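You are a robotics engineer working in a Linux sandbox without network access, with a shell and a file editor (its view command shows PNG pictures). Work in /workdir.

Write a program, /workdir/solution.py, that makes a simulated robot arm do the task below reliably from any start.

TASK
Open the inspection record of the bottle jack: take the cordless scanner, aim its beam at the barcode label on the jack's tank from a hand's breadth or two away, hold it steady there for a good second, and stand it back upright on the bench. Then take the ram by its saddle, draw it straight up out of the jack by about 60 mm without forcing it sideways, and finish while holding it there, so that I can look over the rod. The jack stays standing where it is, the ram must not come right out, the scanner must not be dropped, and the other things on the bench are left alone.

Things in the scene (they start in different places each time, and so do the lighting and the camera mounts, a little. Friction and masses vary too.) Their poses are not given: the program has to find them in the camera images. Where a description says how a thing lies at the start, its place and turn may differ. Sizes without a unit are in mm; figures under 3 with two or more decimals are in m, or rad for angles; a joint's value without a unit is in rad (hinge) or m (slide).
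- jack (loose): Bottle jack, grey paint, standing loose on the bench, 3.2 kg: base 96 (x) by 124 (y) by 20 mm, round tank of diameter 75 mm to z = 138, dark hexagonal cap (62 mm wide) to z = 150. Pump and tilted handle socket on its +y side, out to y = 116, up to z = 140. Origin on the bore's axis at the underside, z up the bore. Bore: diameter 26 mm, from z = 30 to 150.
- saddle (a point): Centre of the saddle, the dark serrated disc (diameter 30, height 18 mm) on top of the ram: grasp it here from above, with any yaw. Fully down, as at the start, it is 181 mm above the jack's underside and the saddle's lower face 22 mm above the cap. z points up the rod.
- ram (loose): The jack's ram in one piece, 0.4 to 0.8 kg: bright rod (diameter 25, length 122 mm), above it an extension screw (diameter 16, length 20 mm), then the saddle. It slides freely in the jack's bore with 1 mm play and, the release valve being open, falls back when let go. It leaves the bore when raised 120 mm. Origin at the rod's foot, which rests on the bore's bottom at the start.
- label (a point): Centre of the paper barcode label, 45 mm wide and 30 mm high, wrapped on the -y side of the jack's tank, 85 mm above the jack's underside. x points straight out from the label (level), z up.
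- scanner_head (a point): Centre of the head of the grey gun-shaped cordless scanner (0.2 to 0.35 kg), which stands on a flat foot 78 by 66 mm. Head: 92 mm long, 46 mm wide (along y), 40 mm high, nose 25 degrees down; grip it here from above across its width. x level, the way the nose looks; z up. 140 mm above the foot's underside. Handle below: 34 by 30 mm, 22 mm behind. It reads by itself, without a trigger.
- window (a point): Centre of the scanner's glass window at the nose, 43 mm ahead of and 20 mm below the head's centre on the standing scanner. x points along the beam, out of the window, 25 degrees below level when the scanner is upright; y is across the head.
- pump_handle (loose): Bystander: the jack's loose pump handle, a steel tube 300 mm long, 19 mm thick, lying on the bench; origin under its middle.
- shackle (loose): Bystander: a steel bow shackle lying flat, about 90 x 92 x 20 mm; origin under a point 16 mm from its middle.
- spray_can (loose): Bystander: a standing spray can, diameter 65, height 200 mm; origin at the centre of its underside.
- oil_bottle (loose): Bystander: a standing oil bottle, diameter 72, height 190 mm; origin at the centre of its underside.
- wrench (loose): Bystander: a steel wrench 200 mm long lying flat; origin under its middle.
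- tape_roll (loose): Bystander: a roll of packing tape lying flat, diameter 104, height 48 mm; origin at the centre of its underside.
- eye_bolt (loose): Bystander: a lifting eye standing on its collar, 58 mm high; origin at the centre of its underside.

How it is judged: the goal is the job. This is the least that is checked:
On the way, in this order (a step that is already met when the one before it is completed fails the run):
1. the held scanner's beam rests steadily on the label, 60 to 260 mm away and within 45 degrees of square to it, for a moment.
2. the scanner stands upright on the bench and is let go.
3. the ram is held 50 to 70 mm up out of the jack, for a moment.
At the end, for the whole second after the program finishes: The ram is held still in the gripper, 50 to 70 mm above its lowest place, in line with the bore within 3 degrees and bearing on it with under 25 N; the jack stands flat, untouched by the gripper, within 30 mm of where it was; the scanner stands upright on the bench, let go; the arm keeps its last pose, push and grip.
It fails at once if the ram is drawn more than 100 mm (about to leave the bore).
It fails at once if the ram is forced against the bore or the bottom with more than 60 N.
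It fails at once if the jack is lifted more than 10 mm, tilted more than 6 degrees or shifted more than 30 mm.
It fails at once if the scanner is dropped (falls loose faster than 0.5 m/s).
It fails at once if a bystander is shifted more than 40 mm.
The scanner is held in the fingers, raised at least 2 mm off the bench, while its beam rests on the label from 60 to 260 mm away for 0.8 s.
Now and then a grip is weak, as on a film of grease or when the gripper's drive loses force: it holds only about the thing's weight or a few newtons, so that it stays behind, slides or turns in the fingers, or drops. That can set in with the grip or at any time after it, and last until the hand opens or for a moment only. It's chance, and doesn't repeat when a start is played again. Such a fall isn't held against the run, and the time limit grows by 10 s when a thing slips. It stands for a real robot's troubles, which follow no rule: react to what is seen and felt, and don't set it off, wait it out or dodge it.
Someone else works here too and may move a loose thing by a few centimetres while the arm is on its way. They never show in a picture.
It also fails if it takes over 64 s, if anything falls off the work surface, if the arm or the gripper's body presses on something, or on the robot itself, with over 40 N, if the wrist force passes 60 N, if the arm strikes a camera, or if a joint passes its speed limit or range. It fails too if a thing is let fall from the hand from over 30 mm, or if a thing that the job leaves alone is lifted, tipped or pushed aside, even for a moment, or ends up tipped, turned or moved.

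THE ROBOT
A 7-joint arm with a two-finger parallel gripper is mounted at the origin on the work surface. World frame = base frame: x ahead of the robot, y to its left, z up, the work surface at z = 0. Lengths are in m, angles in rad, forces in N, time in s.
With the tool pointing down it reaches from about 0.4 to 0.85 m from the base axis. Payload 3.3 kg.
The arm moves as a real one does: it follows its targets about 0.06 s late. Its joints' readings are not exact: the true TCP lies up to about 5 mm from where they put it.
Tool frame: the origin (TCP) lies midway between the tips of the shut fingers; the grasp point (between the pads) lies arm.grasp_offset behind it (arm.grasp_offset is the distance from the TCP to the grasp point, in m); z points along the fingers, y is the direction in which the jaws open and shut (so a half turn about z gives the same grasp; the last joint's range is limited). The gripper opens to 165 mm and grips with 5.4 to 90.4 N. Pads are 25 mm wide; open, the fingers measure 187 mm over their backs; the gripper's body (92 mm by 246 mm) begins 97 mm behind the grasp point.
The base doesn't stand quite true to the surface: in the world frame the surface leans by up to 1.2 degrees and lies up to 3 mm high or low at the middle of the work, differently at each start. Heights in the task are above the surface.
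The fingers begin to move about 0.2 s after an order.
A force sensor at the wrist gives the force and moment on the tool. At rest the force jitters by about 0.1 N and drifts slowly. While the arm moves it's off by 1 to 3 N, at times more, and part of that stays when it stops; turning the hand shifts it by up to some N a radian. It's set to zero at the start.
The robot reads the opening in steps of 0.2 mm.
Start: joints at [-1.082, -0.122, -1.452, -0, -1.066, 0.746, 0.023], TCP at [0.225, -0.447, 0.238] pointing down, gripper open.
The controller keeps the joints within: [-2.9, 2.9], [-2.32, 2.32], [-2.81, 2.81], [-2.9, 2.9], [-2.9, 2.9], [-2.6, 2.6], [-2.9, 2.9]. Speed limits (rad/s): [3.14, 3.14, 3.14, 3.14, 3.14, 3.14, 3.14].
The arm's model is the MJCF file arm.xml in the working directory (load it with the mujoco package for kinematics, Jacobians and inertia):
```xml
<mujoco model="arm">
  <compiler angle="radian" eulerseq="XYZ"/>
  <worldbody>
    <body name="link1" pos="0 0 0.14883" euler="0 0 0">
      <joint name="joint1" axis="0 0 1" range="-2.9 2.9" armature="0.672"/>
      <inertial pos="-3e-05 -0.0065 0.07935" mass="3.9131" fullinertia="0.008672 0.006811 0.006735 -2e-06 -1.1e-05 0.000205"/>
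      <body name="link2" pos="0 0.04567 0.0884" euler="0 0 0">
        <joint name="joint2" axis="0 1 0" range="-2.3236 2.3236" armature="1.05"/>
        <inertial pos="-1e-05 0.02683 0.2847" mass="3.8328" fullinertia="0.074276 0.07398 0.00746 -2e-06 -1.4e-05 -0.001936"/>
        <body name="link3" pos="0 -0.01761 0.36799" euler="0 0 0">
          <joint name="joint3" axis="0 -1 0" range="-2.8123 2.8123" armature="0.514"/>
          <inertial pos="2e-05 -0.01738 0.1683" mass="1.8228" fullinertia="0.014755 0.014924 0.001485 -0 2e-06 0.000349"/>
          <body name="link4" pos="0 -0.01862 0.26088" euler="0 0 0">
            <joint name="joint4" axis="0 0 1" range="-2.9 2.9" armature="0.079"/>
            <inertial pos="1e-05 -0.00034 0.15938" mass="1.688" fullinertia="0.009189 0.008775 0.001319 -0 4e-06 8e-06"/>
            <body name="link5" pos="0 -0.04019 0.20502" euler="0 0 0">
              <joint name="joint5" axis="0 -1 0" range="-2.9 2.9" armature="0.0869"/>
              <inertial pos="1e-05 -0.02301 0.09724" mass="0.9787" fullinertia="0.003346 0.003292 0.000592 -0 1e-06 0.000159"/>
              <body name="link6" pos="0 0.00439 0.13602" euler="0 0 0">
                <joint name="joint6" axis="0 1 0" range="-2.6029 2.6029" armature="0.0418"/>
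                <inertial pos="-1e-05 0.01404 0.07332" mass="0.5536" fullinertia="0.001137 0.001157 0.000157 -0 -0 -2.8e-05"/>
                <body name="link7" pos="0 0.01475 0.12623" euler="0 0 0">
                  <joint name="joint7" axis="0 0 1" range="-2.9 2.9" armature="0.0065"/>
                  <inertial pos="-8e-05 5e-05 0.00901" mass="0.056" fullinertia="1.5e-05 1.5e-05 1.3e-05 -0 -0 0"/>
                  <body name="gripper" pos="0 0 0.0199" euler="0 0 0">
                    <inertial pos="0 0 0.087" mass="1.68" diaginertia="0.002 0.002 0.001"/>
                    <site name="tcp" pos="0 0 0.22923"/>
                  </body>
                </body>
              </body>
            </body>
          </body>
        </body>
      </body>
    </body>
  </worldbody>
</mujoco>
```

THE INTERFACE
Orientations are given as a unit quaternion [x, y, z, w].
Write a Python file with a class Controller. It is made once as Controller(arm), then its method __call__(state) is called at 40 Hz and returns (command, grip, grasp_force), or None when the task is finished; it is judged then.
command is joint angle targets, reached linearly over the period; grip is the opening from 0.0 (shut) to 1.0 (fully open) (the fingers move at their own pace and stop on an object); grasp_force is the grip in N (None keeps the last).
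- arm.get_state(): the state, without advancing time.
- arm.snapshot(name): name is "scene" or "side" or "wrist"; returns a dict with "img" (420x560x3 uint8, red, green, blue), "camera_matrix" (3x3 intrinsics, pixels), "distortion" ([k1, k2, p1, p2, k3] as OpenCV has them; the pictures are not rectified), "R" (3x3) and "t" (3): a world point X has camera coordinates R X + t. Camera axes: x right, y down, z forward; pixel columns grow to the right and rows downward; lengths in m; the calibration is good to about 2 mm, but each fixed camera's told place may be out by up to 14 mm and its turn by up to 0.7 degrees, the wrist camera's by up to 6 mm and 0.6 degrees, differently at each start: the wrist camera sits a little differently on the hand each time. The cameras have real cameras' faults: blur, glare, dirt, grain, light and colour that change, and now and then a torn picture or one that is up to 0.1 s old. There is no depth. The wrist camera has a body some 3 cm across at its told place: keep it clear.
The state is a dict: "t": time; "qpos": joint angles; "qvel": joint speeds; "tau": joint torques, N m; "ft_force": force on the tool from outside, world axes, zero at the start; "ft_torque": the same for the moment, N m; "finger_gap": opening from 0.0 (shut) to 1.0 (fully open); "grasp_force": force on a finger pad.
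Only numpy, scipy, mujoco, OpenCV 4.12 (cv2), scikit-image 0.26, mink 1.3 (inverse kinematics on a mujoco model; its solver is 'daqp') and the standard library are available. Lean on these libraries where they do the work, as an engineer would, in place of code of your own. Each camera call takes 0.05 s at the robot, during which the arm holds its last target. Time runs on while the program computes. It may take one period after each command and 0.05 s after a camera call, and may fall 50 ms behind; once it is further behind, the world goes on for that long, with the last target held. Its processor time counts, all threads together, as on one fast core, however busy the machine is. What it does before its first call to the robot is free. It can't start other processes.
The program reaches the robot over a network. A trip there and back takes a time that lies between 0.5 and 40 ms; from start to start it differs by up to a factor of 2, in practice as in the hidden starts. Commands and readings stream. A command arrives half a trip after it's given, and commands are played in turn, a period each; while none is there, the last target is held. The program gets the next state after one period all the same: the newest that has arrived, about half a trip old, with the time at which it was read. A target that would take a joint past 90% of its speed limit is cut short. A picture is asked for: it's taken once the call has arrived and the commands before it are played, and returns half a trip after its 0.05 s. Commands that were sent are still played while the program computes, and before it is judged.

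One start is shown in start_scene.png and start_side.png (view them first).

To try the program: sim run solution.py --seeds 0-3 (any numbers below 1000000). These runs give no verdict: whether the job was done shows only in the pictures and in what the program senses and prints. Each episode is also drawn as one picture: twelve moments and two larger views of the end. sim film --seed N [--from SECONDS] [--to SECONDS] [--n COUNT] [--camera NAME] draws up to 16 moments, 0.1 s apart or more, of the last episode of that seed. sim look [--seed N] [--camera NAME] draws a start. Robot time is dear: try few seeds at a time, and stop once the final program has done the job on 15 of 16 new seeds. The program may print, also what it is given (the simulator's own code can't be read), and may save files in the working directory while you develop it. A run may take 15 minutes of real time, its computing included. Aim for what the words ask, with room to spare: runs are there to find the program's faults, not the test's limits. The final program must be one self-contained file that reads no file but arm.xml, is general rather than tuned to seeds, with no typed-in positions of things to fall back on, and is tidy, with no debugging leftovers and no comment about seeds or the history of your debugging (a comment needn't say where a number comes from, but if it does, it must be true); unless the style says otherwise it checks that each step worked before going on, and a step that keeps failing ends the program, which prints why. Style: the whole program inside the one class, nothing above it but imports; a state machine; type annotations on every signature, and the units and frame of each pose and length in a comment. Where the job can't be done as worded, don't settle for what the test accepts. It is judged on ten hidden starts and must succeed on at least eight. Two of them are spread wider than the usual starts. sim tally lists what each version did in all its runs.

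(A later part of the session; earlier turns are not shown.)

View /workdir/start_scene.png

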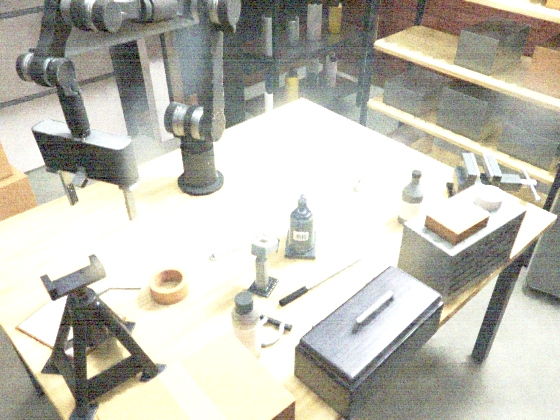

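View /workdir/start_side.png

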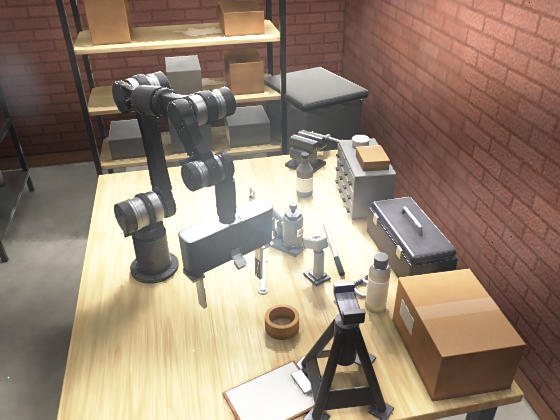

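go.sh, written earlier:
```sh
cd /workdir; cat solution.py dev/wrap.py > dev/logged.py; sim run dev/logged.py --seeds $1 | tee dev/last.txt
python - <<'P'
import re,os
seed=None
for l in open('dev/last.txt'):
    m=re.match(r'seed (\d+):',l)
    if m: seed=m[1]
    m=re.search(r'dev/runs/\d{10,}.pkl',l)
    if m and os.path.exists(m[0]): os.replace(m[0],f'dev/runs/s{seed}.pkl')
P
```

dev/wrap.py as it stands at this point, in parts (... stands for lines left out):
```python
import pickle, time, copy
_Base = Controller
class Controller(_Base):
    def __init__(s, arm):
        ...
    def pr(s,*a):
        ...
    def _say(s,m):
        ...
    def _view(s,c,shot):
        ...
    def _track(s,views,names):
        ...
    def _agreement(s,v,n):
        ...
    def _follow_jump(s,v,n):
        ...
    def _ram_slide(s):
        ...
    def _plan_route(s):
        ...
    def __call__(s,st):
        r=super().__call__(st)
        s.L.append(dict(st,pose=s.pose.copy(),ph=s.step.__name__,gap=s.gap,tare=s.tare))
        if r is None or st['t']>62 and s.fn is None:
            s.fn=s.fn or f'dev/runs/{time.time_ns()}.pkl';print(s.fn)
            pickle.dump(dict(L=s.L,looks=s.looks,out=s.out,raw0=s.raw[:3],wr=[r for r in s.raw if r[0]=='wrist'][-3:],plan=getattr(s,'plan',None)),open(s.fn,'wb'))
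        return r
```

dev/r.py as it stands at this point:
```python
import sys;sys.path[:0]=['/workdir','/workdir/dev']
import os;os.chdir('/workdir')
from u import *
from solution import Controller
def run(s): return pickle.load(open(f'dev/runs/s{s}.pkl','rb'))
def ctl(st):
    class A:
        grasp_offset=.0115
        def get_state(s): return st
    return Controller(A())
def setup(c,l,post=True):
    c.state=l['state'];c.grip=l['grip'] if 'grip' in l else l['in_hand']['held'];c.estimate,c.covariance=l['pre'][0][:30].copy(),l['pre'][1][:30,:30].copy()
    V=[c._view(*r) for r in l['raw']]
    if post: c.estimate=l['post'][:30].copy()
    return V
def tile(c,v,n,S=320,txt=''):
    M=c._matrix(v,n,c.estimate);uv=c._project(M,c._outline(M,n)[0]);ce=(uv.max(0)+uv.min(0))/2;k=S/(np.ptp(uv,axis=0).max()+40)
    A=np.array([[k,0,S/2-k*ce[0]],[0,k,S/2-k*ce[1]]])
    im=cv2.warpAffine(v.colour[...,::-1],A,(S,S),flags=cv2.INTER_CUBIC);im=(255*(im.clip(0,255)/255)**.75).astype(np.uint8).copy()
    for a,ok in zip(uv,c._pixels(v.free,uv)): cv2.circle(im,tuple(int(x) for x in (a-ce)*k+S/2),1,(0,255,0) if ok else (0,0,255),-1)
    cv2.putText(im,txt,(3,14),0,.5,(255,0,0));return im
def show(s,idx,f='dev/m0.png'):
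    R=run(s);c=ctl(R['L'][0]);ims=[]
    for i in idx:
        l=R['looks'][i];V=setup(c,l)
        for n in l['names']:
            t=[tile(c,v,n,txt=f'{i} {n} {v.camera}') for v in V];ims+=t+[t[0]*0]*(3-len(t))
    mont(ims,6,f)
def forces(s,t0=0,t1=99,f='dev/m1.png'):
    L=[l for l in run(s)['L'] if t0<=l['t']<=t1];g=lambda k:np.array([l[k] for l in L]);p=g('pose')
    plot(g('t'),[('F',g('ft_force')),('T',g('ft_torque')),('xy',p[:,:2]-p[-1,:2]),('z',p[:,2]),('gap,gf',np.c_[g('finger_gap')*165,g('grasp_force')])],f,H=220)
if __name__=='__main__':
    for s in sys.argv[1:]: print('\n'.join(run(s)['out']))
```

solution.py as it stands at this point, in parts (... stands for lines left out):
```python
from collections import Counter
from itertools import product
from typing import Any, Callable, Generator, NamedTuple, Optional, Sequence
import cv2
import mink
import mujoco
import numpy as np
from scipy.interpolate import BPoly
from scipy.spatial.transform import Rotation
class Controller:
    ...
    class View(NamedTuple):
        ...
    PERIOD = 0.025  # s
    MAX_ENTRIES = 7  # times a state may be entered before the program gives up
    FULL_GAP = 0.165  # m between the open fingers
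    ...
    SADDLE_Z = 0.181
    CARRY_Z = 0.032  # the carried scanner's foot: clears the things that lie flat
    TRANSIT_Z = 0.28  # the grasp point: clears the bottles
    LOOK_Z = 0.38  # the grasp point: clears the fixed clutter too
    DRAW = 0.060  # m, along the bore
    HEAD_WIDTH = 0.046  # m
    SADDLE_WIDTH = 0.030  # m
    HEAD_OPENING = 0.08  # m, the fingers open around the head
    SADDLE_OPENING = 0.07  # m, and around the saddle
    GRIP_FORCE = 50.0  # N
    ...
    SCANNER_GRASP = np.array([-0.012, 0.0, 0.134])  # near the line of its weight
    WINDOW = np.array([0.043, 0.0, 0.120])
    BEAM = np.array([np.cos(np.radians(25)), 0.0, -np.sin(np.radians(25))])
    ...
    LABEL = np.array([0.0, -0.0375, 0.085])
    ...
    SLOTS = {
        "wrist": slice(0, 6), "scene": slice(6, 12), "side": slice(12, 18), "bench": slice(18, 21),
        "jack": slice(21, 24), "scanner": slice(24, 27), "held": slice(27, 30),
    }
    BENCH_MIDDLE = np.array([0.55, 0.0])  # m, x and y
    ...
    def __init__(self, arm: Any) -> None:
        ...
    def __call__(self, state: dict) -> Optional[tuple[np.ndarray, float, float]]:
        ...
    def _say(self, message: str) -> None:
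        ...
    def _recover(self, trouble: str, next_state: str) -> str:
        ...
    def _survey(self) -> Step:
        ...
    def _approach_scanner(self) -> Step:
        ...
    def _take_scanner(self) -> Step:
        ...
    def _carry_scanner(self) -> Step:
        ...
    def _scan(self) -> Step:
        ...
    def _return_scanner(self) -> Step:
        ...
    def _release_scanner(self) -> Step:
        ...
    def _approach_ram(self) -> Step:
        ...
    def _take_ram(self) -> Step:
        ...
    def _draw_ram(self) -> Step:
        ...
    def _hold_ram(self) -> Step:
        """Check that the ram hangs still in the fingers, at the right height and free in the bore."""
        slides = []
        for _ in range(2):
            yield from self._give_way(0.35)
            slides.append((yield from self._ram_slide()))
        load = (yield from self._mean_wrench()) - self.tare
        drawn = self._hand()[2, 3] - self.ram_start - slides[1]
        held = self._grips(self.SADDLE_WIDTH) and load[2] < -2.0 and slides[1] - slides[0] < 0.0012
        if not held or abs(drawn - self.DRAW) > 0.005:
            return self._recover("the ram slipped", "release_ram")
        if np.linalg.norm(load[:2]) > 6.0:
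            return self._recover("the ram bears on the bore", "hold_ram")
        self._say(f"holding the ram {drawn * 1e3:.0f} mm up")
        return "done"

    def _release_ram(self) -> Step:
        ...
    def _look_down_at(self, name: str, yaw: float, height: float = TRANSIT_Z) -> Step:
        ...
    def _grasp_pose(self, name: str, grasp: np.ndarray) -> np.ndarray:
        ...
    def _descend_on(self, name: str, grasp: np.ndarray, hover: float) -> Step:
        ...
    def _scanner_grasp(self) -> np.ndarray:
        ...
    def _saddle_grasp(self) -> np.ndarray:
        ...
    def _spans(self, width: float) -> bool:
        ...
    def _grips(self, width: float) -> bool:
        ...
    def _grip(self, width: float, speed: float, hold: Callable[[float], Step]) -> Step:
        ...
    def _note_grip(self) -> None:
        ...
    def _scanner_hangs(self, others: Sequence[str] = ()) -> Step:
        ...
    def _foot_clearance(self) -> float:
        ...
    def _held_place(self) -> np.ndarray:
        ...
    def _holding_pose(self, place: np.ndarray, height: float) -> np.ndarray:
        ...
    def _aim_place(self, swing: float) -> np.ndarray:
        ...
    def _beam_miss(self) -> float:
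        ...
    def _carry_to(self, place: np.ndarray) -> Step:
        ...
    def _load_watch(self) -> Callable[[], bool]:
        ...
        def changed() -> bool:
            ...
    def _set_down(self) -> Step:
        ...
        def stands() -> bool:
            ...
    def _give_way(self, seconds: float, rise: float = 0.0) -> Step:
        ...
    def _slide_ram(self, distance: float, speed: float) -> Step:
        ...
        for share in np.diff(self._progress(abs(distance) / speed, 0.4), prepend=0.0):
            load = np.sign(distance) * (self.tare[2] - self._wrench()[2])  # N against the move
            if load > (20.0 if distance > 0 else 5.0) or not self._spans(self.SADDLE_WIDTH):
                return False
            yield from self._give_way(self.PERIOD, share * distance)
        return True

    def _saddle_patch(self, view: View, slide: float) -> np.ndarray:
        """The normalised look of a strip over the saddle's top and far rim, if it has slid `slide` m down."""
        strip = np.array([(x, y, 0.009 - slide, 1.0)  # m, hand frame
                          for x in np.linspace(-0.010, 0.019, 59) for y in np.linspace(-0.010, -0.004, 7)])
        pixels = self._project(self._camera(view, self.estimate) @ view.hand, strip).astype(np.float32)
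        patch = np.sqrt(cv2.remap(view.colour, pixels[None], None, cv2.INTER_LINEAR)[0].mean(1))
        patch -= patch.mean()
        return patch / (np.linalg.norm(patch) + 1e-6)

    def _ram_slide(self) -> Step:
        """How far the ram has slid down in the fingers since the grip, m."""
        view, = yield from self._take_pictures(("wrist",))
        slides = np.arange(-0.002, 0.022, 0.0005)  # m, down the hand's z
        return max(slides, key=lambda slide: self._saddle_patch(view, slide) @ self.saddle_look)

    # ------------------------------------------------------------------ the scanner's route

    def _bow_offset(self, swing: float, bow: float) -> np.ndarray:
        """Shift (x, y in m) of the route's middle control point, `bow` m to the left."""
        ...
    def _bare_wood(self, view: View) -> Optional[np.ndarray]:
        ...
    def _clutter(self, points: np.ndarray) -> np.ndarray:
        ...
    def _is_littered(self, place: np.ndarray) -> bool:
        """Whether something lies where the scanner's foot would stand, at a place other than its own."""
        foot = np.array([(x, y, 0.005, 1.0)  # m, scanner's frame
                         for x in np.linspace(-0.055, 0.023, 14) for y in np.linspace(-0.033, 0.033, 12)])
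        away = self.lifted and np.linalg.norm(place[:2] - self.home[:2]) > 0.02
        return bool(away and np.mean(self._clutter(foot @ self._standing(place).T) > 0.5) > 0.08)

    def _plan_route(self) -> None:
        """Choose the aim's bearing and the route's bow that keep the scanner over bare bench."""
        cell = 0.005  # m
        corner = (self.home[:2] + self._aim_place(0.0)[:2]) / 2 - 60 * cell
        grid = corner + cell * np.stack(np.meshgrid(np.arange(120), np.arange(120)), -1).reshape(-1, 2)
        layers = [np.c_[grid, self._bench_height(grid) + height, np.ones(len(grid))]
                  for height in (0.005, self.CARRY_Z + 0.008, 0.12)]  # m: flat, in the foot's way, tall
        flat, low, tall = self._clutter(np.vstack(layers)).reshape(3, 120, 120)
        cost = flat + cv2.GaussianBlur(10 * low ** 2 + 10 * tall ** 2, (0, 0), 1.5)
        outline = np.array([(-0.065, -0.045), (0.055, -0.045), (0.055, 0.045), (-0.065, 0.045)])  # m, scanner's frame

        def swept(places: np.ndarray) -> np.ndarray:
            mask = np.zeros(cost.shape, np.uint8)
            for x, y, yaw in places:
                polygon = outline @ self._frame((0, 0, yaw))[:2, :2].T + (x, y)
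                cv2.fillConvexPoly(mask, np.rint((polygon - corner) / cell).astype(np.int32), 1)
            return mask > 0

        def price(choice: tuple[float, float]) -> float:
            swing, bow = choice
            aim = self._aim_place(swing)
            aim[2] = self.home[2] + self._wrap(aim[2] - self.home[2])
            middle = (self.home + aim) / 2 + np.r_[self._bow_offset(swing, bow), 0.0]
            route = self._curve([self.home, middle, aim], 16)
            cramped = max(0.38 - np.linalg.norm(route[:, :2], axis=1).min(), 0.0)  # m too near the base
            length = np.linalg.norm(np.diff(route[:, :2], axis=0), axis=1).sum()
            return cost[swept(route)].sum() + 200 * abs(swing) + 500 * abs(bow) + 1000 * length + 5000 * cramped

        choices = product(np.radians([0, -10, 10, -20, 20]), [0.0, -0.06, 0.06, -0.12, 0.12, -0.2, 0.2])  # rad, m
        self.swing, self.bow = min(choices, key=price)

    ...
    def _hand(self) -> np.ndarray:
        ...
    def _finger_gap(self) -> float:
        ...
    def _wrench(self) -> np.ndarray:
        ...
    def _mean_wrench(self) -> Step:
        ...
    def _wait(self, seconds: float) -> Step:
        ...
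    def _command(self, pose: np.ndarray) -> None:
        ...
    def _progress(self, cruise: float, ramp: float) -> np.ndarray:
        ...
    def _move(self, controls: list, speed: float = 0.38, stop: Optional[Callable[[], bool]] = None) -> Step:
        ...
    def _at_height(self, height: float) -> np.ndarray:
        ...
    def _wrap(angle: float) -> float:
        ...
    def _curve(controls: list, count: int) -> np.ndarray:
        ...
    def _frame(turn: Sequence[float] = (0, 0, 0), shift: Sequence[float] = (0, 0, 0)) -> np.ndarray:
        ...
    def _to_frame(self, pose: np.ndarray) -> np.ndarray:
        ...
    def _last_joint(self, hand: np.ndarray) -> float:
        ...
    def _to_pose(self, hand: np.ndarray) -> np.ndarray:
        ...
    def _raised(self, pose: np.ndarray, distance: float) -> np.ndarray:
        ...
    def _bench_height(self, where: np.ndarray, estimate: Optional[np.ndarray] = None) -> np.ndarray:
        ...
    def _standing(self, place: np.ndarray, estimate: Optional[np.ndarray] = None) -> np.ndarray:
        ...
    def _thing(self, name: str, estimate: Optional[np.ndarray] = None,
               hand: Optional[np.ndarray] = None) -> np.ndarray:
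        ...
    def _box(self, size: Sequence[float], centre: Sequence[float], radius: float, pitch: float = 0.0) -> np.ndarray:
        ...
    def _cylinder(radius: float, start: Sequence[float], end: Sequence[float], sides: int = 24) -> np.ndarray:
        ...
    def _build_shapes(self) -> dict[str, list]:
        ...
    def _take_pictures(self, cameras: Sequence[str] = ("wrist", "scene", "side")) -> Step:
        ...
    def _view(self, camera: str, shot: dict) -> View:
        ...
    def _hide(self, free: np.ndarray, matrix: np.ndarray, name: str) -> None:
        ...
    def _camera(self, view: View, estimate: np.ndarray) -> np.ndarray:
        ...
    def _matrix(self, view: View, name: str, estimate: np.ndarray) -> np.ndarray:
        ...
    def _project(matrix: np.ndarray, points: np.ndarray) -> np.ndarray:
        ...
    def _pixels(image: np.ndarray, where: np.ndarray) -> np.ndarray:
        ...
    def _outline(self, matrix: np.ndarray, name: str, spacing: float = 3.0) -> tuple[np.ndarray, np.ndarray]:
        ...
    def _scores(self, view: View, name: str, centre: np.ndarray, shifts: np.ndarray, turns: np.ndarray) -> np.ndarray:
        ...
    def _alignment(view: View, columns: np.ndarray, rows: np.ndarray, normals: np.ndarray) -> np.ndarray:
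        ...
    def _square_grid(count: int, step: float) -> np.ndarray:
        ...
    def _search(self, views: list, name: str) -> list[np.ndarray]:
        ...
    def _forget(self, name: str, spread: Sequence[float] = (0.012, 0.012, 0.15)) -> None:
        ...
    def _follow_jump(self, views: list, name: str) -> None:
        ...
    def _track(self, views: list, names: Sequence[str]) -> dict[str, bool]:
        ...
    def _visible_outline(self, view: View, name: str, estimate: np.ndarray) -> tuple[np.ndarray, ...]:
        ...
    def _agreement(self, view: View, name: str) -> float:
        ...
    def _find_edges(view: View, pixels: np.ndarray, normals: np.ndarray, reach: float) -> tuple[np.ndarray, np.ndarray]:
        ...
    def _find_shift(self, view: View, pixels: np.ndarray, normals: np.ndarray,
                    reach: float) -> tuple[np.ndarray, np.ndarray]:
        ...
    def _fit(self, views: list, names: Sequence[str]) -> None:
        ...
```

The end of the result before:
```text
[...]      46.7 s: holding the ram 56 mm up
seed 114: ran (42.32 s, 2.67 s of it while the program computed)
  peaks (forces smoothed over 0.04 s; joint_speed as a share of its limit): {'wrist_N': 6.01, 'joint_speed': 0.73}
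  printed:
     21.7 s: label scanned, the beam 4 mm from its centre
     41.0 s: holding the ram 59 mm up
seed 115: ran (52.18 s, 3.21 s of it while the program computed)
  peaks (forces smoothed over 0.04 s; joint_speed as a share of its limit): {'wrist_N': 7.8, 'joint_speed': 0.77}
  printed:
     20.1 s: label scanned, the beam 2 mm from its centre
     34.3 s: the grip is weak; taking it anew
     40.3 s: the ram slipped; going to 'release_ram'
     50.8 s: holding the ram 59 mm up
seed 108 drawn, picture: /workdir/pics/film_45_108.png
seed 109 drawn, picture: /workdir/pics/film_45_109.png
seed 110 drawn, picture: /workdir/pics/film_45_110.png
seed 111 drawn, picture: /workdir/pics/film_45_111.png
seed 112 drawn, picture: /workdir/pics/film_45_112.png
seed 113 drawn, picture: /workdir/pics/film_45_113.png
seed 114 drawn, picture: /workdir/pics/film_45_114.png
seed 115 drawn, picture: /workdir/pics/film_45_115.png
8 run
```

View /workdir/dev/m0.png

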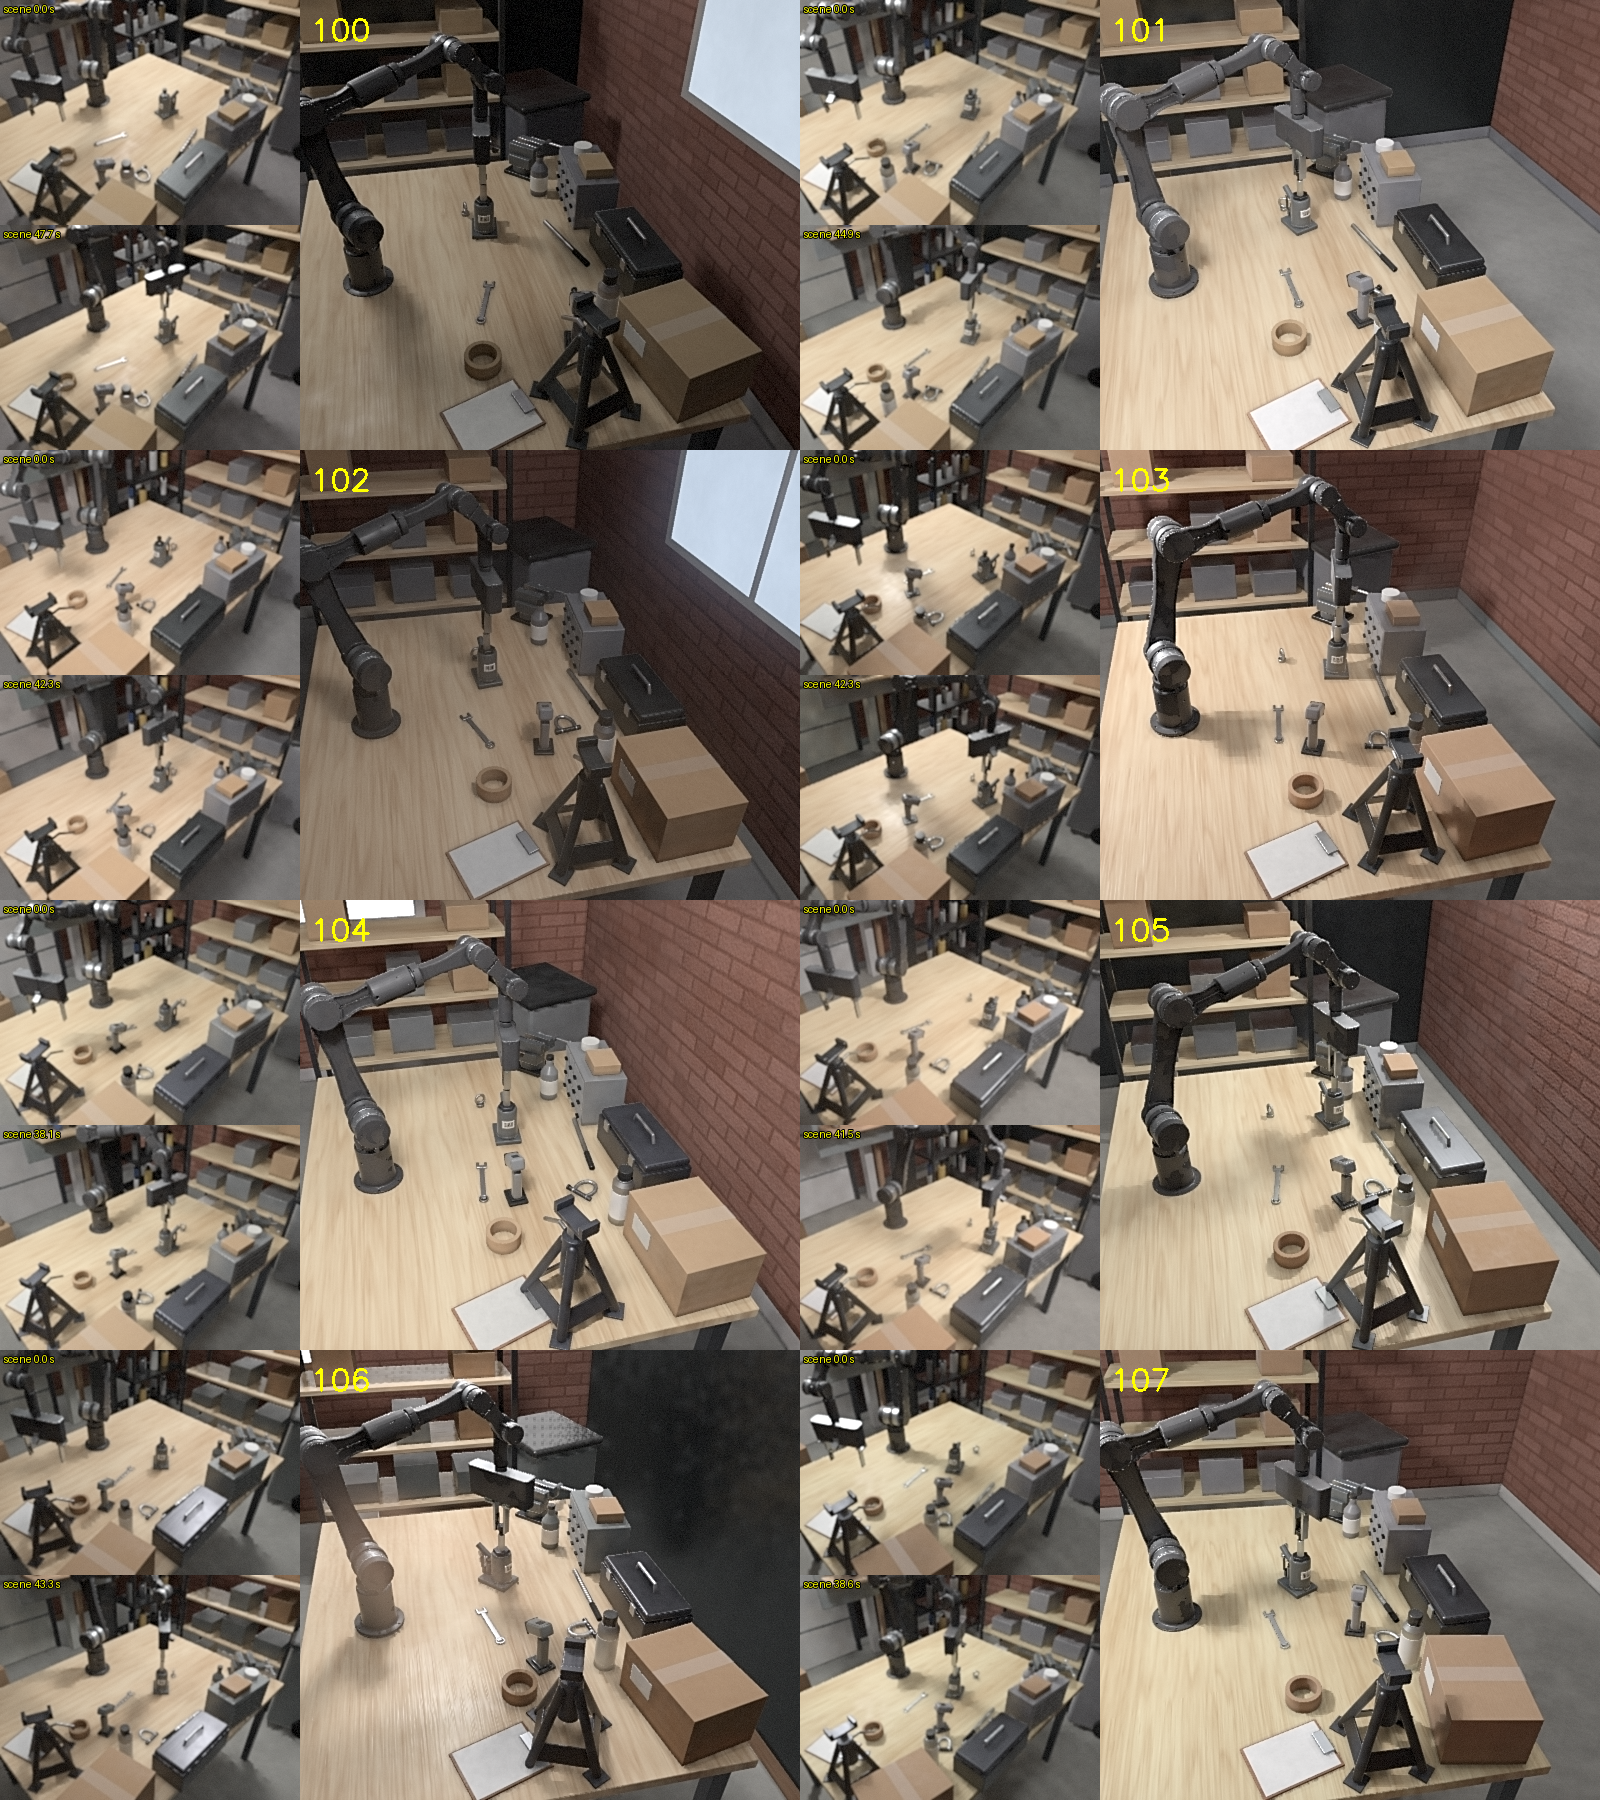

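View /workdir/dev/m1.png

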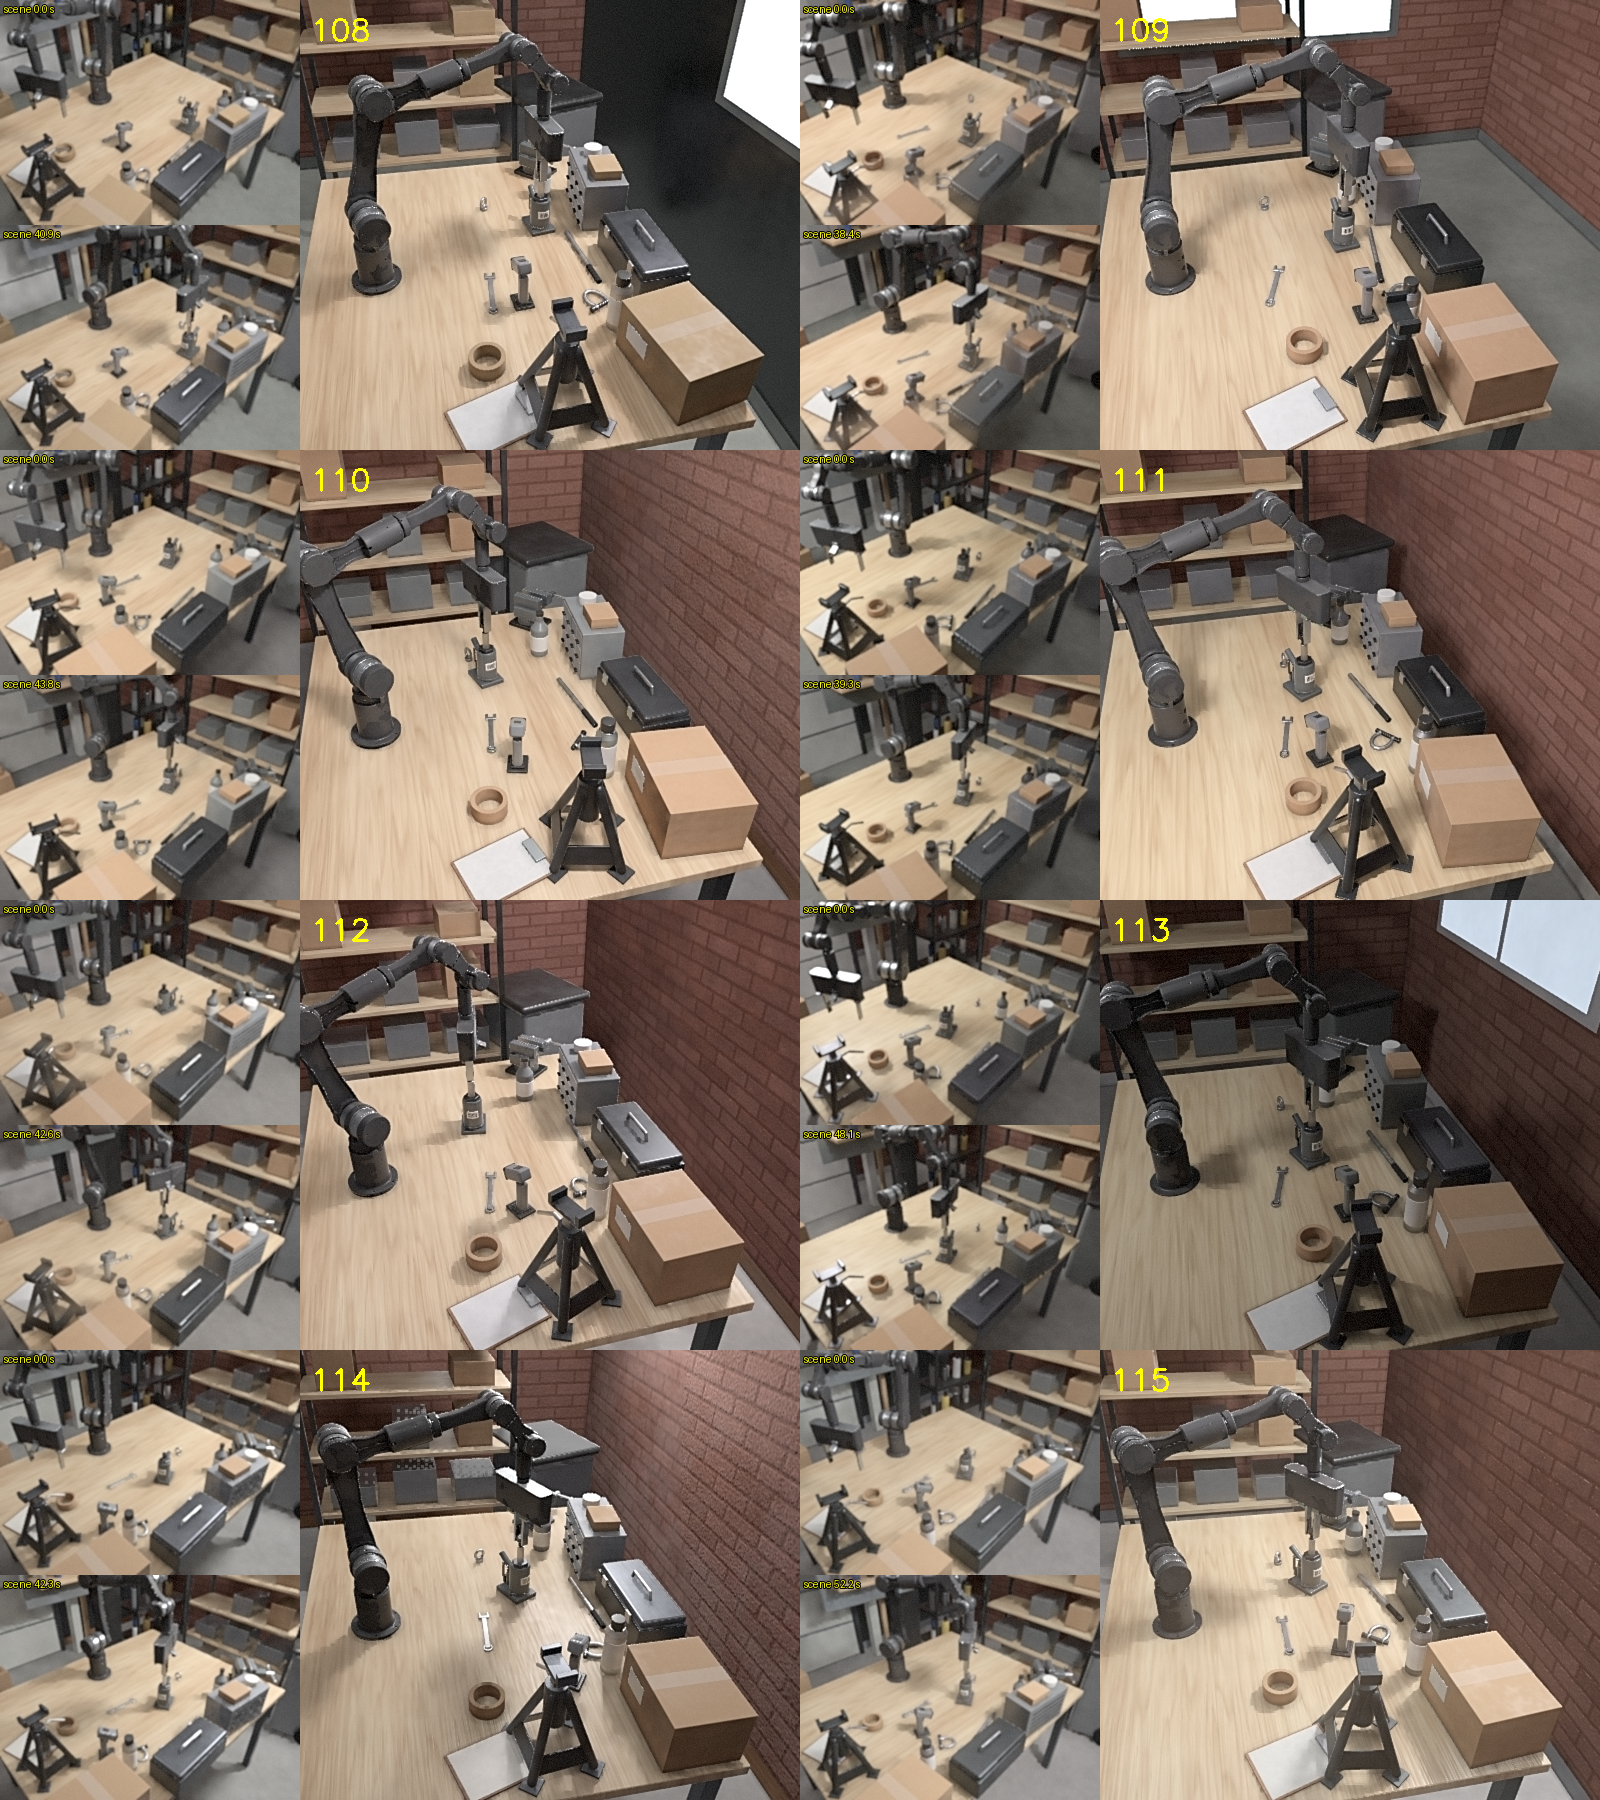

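```bash
cd /workdir; sim film --seed 113 --from 31.5 --to 47 --n 16 --camera wrist; sim film --seed 115 --from 35.5 --to 42 --n 12 --camera wrist; ls -t pics | head -3
```

```text
picture: /workdir/pics/part_1_113.png
picture: /workdir/pics/part_2_115.png
part_2_115.png
part_1_113.png
film_45_115.png
```

View /workdir/pics/part_1_113.png

View /workdir/pics/part_2_115.png

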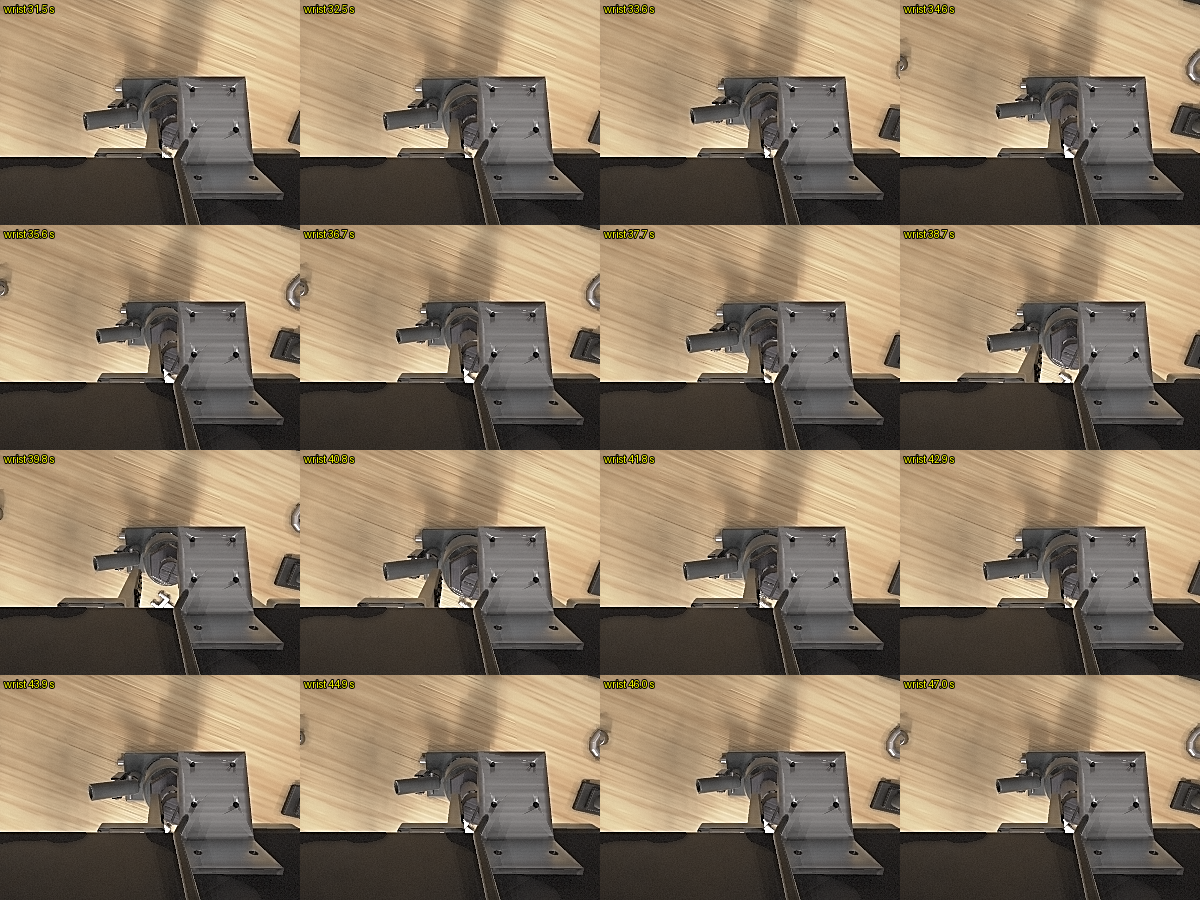

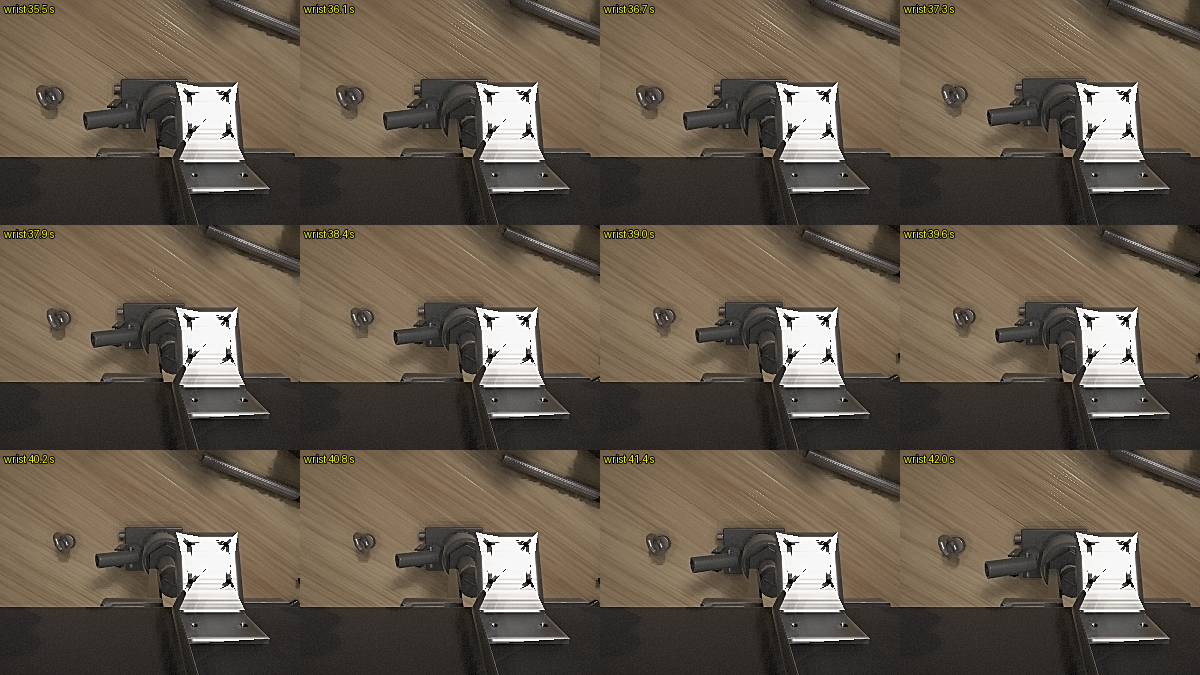

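```bash
cd /workdir; cp solution.py dev/v16.py; python - <<'E'
w=open('dev/wrap.py').read()
w=w.replace("    def _plan_route","""    def _saddle_patch(s,v,slide):
        if not s.sad or s.sad[-1][0] is not s.raw[-1]: s.sad.append((s.raw[-1],s.state,s.estimate.copy(),s.step.__name__))
        return super()._saddle_patch(v,slide)
    def _plan_route""").replace("s.L=[];","s.L=[];s.sad=[];").replace("raw0=s.raw[:3]","sad=s.sad,raw0=s.raw[:3]")
open('dev/wrap.py','w').write(w)
E
bash dev/go.sh 113,115; python dev/r.py 113 115 | grep -E "slide|SAY"
cd dev; python - <<'E'
from r import *
ims=[]
for s in (113,115):
    R=run(s);c=ctl(R['L'][0]);row=[]
    for raw,st,x,ph in R['sad'][:6]:
        c.state,c.estimate=st,x;v=c._view(*raw);M=c._camera(v,x)@v.hand;ce=c._project(M,np.array([[0,0,.005,1.]]))[0];k=3.2
        im=cv2.warpAffine(v.colour[...,::-1],np.array([[k,0,160-k*ce[0]],[0,k,160-k*ce[1]]]),(320,320),flags=cv2.INTER_CUBIC);im=(255*(im.clip(0,255)/255)**.6).astype(np.uint8).copy()
        q=(c._project(M,np.array([(-.01,-.01,.009,1),(.019,-.01,.009,1),(.019,-.004,.009,1),(-.01,-.004,.009,1)]))-ce)*k+160;cv2.polylines(im,[q.astype(np.int32)],True,(0,255,0));cv2.putText(im,f'{s}{ph}',(3,15),0,.5,(0,0,255));row.append(im)
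    ims+=row+[row[0]*0]*(6-len(row))
mont(ims,6,'dev/m0.png')
E
```

View /workdir/dev/m0.png

```text
seed 113: ran (38.32 s, 4.41 s of it while the program computed)
  peaks (forces smoothed over 0.04 s; joint_speed as a share of its limit): {'wrist_N': 6.36, 'joint_speed': 0.67}
  printed:
     20.6 s: label scanned, the beam 2 mm from its centre
     36.9 s: holding the ram 56 mm up
    dev/runs/1799225798467225462.pkl
seed 115: ran (41.3 s, 4.59 s of it while the program computed)
  peaks (forces smoothed over 0.04 s; joint_speed as a share of its limit): {'wrist_N': 7.76, 'joint_speed': 0.77}
  printed:
     21.5 s: label scanned, the beam 1 mm from its centre
     40.0 s: holding the ram 59 mm up
    dev/runs/1799225801698794833.pkl
seed 113 drawn, picture: /workdir/pics/film_47_113.png
seed 115 drawn, picture: /workdir/pics/film_47_115.png
2 run
SAY 20.6 label scanned, the beam 2 mm from its centre
slide 0.004 ncc 0.602 F [ 0.0458  0.1137 -5.622  -0.031   0.0016 -0.0104]
slide 0.004 ncc 0.613 F [ 0.0901  0.0406 -5.1432 -0.0163 -0.0115 -0.0041]
SAY 36.9 holding the ram 56 mm up
SAY 21.5 label scanned, the beam 1 mm from its centre
slide 0.001 ncc 0.975 F [ 0.0238 -0.2378 -7.0487 -0.0251 -0.0061  0.0108]
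slide 0.001 ncc 0.975 F [-0.267  -0.2277 -7.1686 -0.0132 -0.0066  0.0051]
SAY 40.0 holding the ram 59 mm up
```

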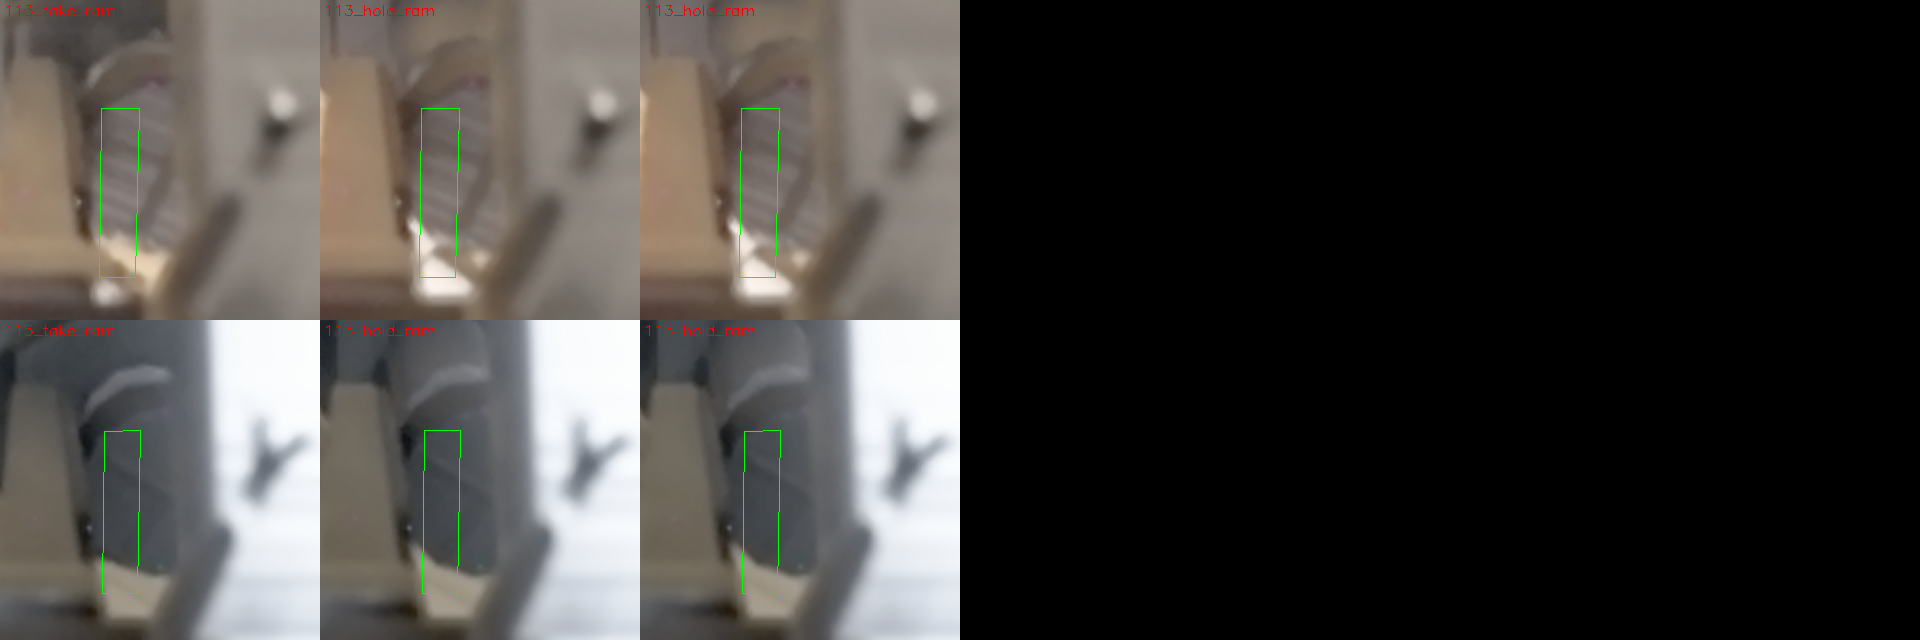

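```bash
cd /workdir; python - <<'E'
s=open('solution.py').read()
i=s.index('    def _saddle_patch(');j=s.index('    def _ram_slide')
s=s[:i]+'''    def _saddle_patch(self, view: View, slide: float) -> np.ndarray:
        """The edges along a strip over the saddle, from rim to rim, if it has slid `slide` m down.

        Their strength is capped, so that something bright on the bench behind can't outweigh them.
        """
        along, across = np.meshgrid(np.linspace(-0.019, 0.016, 71), np.linspace(-0.010, -0.003, 15))
        strip = np.dstack([along, across, np.full_like(along, 0.009 - slide), np.ones_like(along)])  # m, hand frame
        pixels = self._project(self._camera(view, self.estimate) @ view.hand, strip).astype(np.float32)
        level = np.log(cv2.remap(view.colour, pixels, None, cv2.INTER_LINEAR).mean(2) + 8.0)
        edges = np.tanh(np.diff(cv2.GaussianBlur(level, (0, 0), 1.2)) / 0.03).ravel()
        edges -= edges.mean()
        return edges / (np.linalg.norm(edges) + 1e-6)

'''+s[j:]
open('solution.py','w').write(s)
E
cd dev; python - <<'E'
from r import *
S=np.arange(-.002,.022,.0005)
for s in (113,115,1,8,9,10,11,12,13,14,15,16,17,18):
    R=run(s);c=ctl(R['L'][0]);c.state=R['L'][-1];c.estimate=R['looks'][-1]['post']
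    last=R['wr'][-1][1];V=[c._view('wrist',dict(last,img=r[1]['img'])) for r in R['wr']]
    ref=c._saddle_patch(V[0],0);o=[]
    for v in V[1:]:
        n=np.array([c._saddle_patch(v,k)@ref for k in S]);b=n.argmax();o.append(f'{S[b]*1e3:4.1f}mm ncc {n[b]:.2f} rival {n[abs(S-S[b])>.0035].max():.2f}')
    print(s,*o,sep=' | ')
E
awk 'length>120{print FNR}' ../solution.py
```

```text
113 |  0.5mm ncc 0.77 rival 0.13 |  0.5mm ncc 0.78 rival 0.13
115 |  0.0mm ncc 0.90 rival 0.57 |  0.5mm ncc 0.89 rival 0.51
1 |  3.0mm ncc 0.76 rival 0.59 |  2.5mm ncc 0.78 rival 0.58
8 |  0.0mm ncc 0.95 rival 0.34 |  0.0mm ncc 0.94 rival 0.34
9 |  0.5mm ncc 0.80 rival 0.56 |  0.5mm ncc 0.79 rival 0.55
10 |  0.0mm ncc 0.87 rival 0.50 |  0.0mm ncc 0.87 rival 0.52
11 |  0.0mm ncc 0.96 rival 0.51 |  0.0mm ncc 0.97 rival 0.51
12 | -0.5mm ncc 0.82 rival 0.60 |  0.0mm ncc 0.87 rival 0.57
13 |  0.0mm ncc 0.87 rival 0.55 |  0.0mm ncc 0.87 rival 0.56
14 |  0.5mm ncc 0.91 rival 0.56 |  0.0mm ncc 0.88 rival 0.60
15 |  0.5mm ncc 0.98 rival 0.64 |  0.5mm ncc 0.99 rival 0.61
16 | -0.5mm ncc 0.73 rival 0.61 |  0.0mm ncc 0.70 rival 0.55
17 | -0.5mm ncc 0.53 rival 0.39 | -1.0mm ncc 0.51 rival 0.41
18 |  0.0mm ncc 0.96 rival 0.48 |  0.0mm ncc 0.96 rival 0.47
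```

```bash
cd /workdir; python - <<'E'
s=open('solution.py').read()
a=s.index('        """The edges along a strip');b=s.index('        along, across = np.meshgrid')
s=s[:a]+'''        """The look of a strip over the saddle, from rim to rim, if it has slid `slide` m down.

        Brightness and capped edges count alike: the first stands up to grain, the second to
        things on the bench behind the saddle.
        """
'''+s[b:]
a=s.index('        level = np.log(cv2.remap(view.colour, pixels');b=s.index('    def _ram_slide')
s=s[:a]+'''        level = np.log(cv2.remap(view.colour, pixels, None, cv2.INTER_LINEAR).mean(2) + 8.0)
        edges = np.tanh(np.diff(cv2.GaussianBlur(level, (0, 0), 1.2)) / 0.03)
        cues = [(cue - cue.mean()).ravel() for cue in (level, edges)]
        return np.concatenate([cue / (np.linalg.norm(cue) + 1e-6) for cue in cues]) / np.sqrt(2)

'''+s[b:]
assert s.count("slides[0] < 0.0012")==1
s=s.replace("slides[0] < 0.0012","slides[0] < 0.0017")
open('solution.py','w').write(s)
E
cd dev; python - <<'E'
from r import *
S=np.arange(-.002,.022,.0005)
for s in (113,115,1,8,9,10,11,12,13,14,15,16,17,18):
    R=run(s);c=ctl(R['L'][0]);c.state=R['L'][-1];c.estimate=R['looks'][-1]['post']
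    last=R['wr'][-1][1];V=[c._view('wrist',dict(last,img=r[1]['img'])) for r in R['wr']]
    ref=c._saddle_patch(V[0],0);o=[]
    for v in V[1:]:
        n=np.array([c._saddle_patch(v,k)@ref for k in S]);b=n.argmax();o.append(f'{S[b]*1e3:4.1f}mm ncc {n[b]:.2f} rival {n[abs(S-S[b])>.0045].max():.2f}')
    print(s,*o,sep=' | ')
E
cd ..; bash dev/gos.sh 113 '[.009]'; python dev/r.py 113 | grep slide
```

```text
113 |  0.5mm ncc 0.81 rival 0.43 |  0.5mm ncc 0.82 rival 0.43
115 |  0.5mm ncc 0.92 rival 0.55 |  0.5mm ncc 0.92 rival 0.56
1 |  2.5mm ncc 0.86 rival 0.70 |  2.5mm ncc 0.87 rival 0.70
8 |  0.0mm ncc 0.96 rival 0.54 |  0.0mm ncc 0.96 rival 0.54
9 |  0.0mm ncc 0.88 rival 0.59 |  0.0mm ncc 0.88 rival 0.59
10 | -0.5mm ncc 0.91 rival 0.66 |  0.0mm ncc 0.91 rival 0.63
11 |  0.0mm ncc 0.97 rival 0.60 |  0.0mm ncc 0.98 rival 0.60
12 | -0.5mm ncc 0.90 rival 0.69 | -0.5mm ncc 0.92 rival 0.68
13 |  0.0mm ncc 0.92 rival 0.60 |  0.0mm ncc 0.92 rival 0.60
14 |  0.5mm ncc 0.95 rival 0.58 |  0.0mm ncc 0.93 rival 0.63
15 |  0.5mm ncc 0.99 rival 0.70 |  0.5mm ncc 0.99 rival 0.68
16 | -0.5mm ncc 0.84 rival 0.67 | -0.5mm ncc 0.84 rival 0.69
17 | -1.0mm ncc 0.66 rival 0.42 | -1.0mm ncc 0.66 rival 0.44
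18 |  0.0mm ncc 0.98 rival 0.56 |  0.0mm ncc 0.98 rival 0.57
seed 113: ran (54.94 s, 3.72 s of it while the program computed)
  peaks (forces smoothed over 0.04 s; joint_speed as a share of its limit): {'wrist_N': 6.08, 'joint_speed': 0.67}
  printed:
     14.5 s: the grip is weak; taking it anew
     22.0 s: label scanned, the beam 3 mm from its centre
    INJECT slide 0.009
     40.6 s: the ram slipped; going to 'release_ram'
    INJECT slide 0
     53.6 s: holding the ram 60 mm up
    dev/runs/1799225934697766939.pkl
seed 113 drawn, picture: /workdir/pics/film_48_113.png
1 run
slide 0.0085 ncc 0.844 F [ 0.169   0.0712 -5.1322 -0.0262  0.0009 -0.026 ]
slide 0.0085 ncc 0.84 F [ 0.2993  0.2002 -5.0987 -0.0337 -0.018  -0.0089]
slide 0.0085 ncc 0.84 F [ 0.1981  0.1699 -4.9969 -0.0148 -0.0006  0.0055]
slide 0.0 ncc 0.841 F [-0.1696  0.1524 -5.3674 -0.022   0.0072 -0.0267]
slide 0.0 ncc 0.845 F [-0.0463  0.0299 -5.3776 -0.0183 -0.0072 -0.0038]
```

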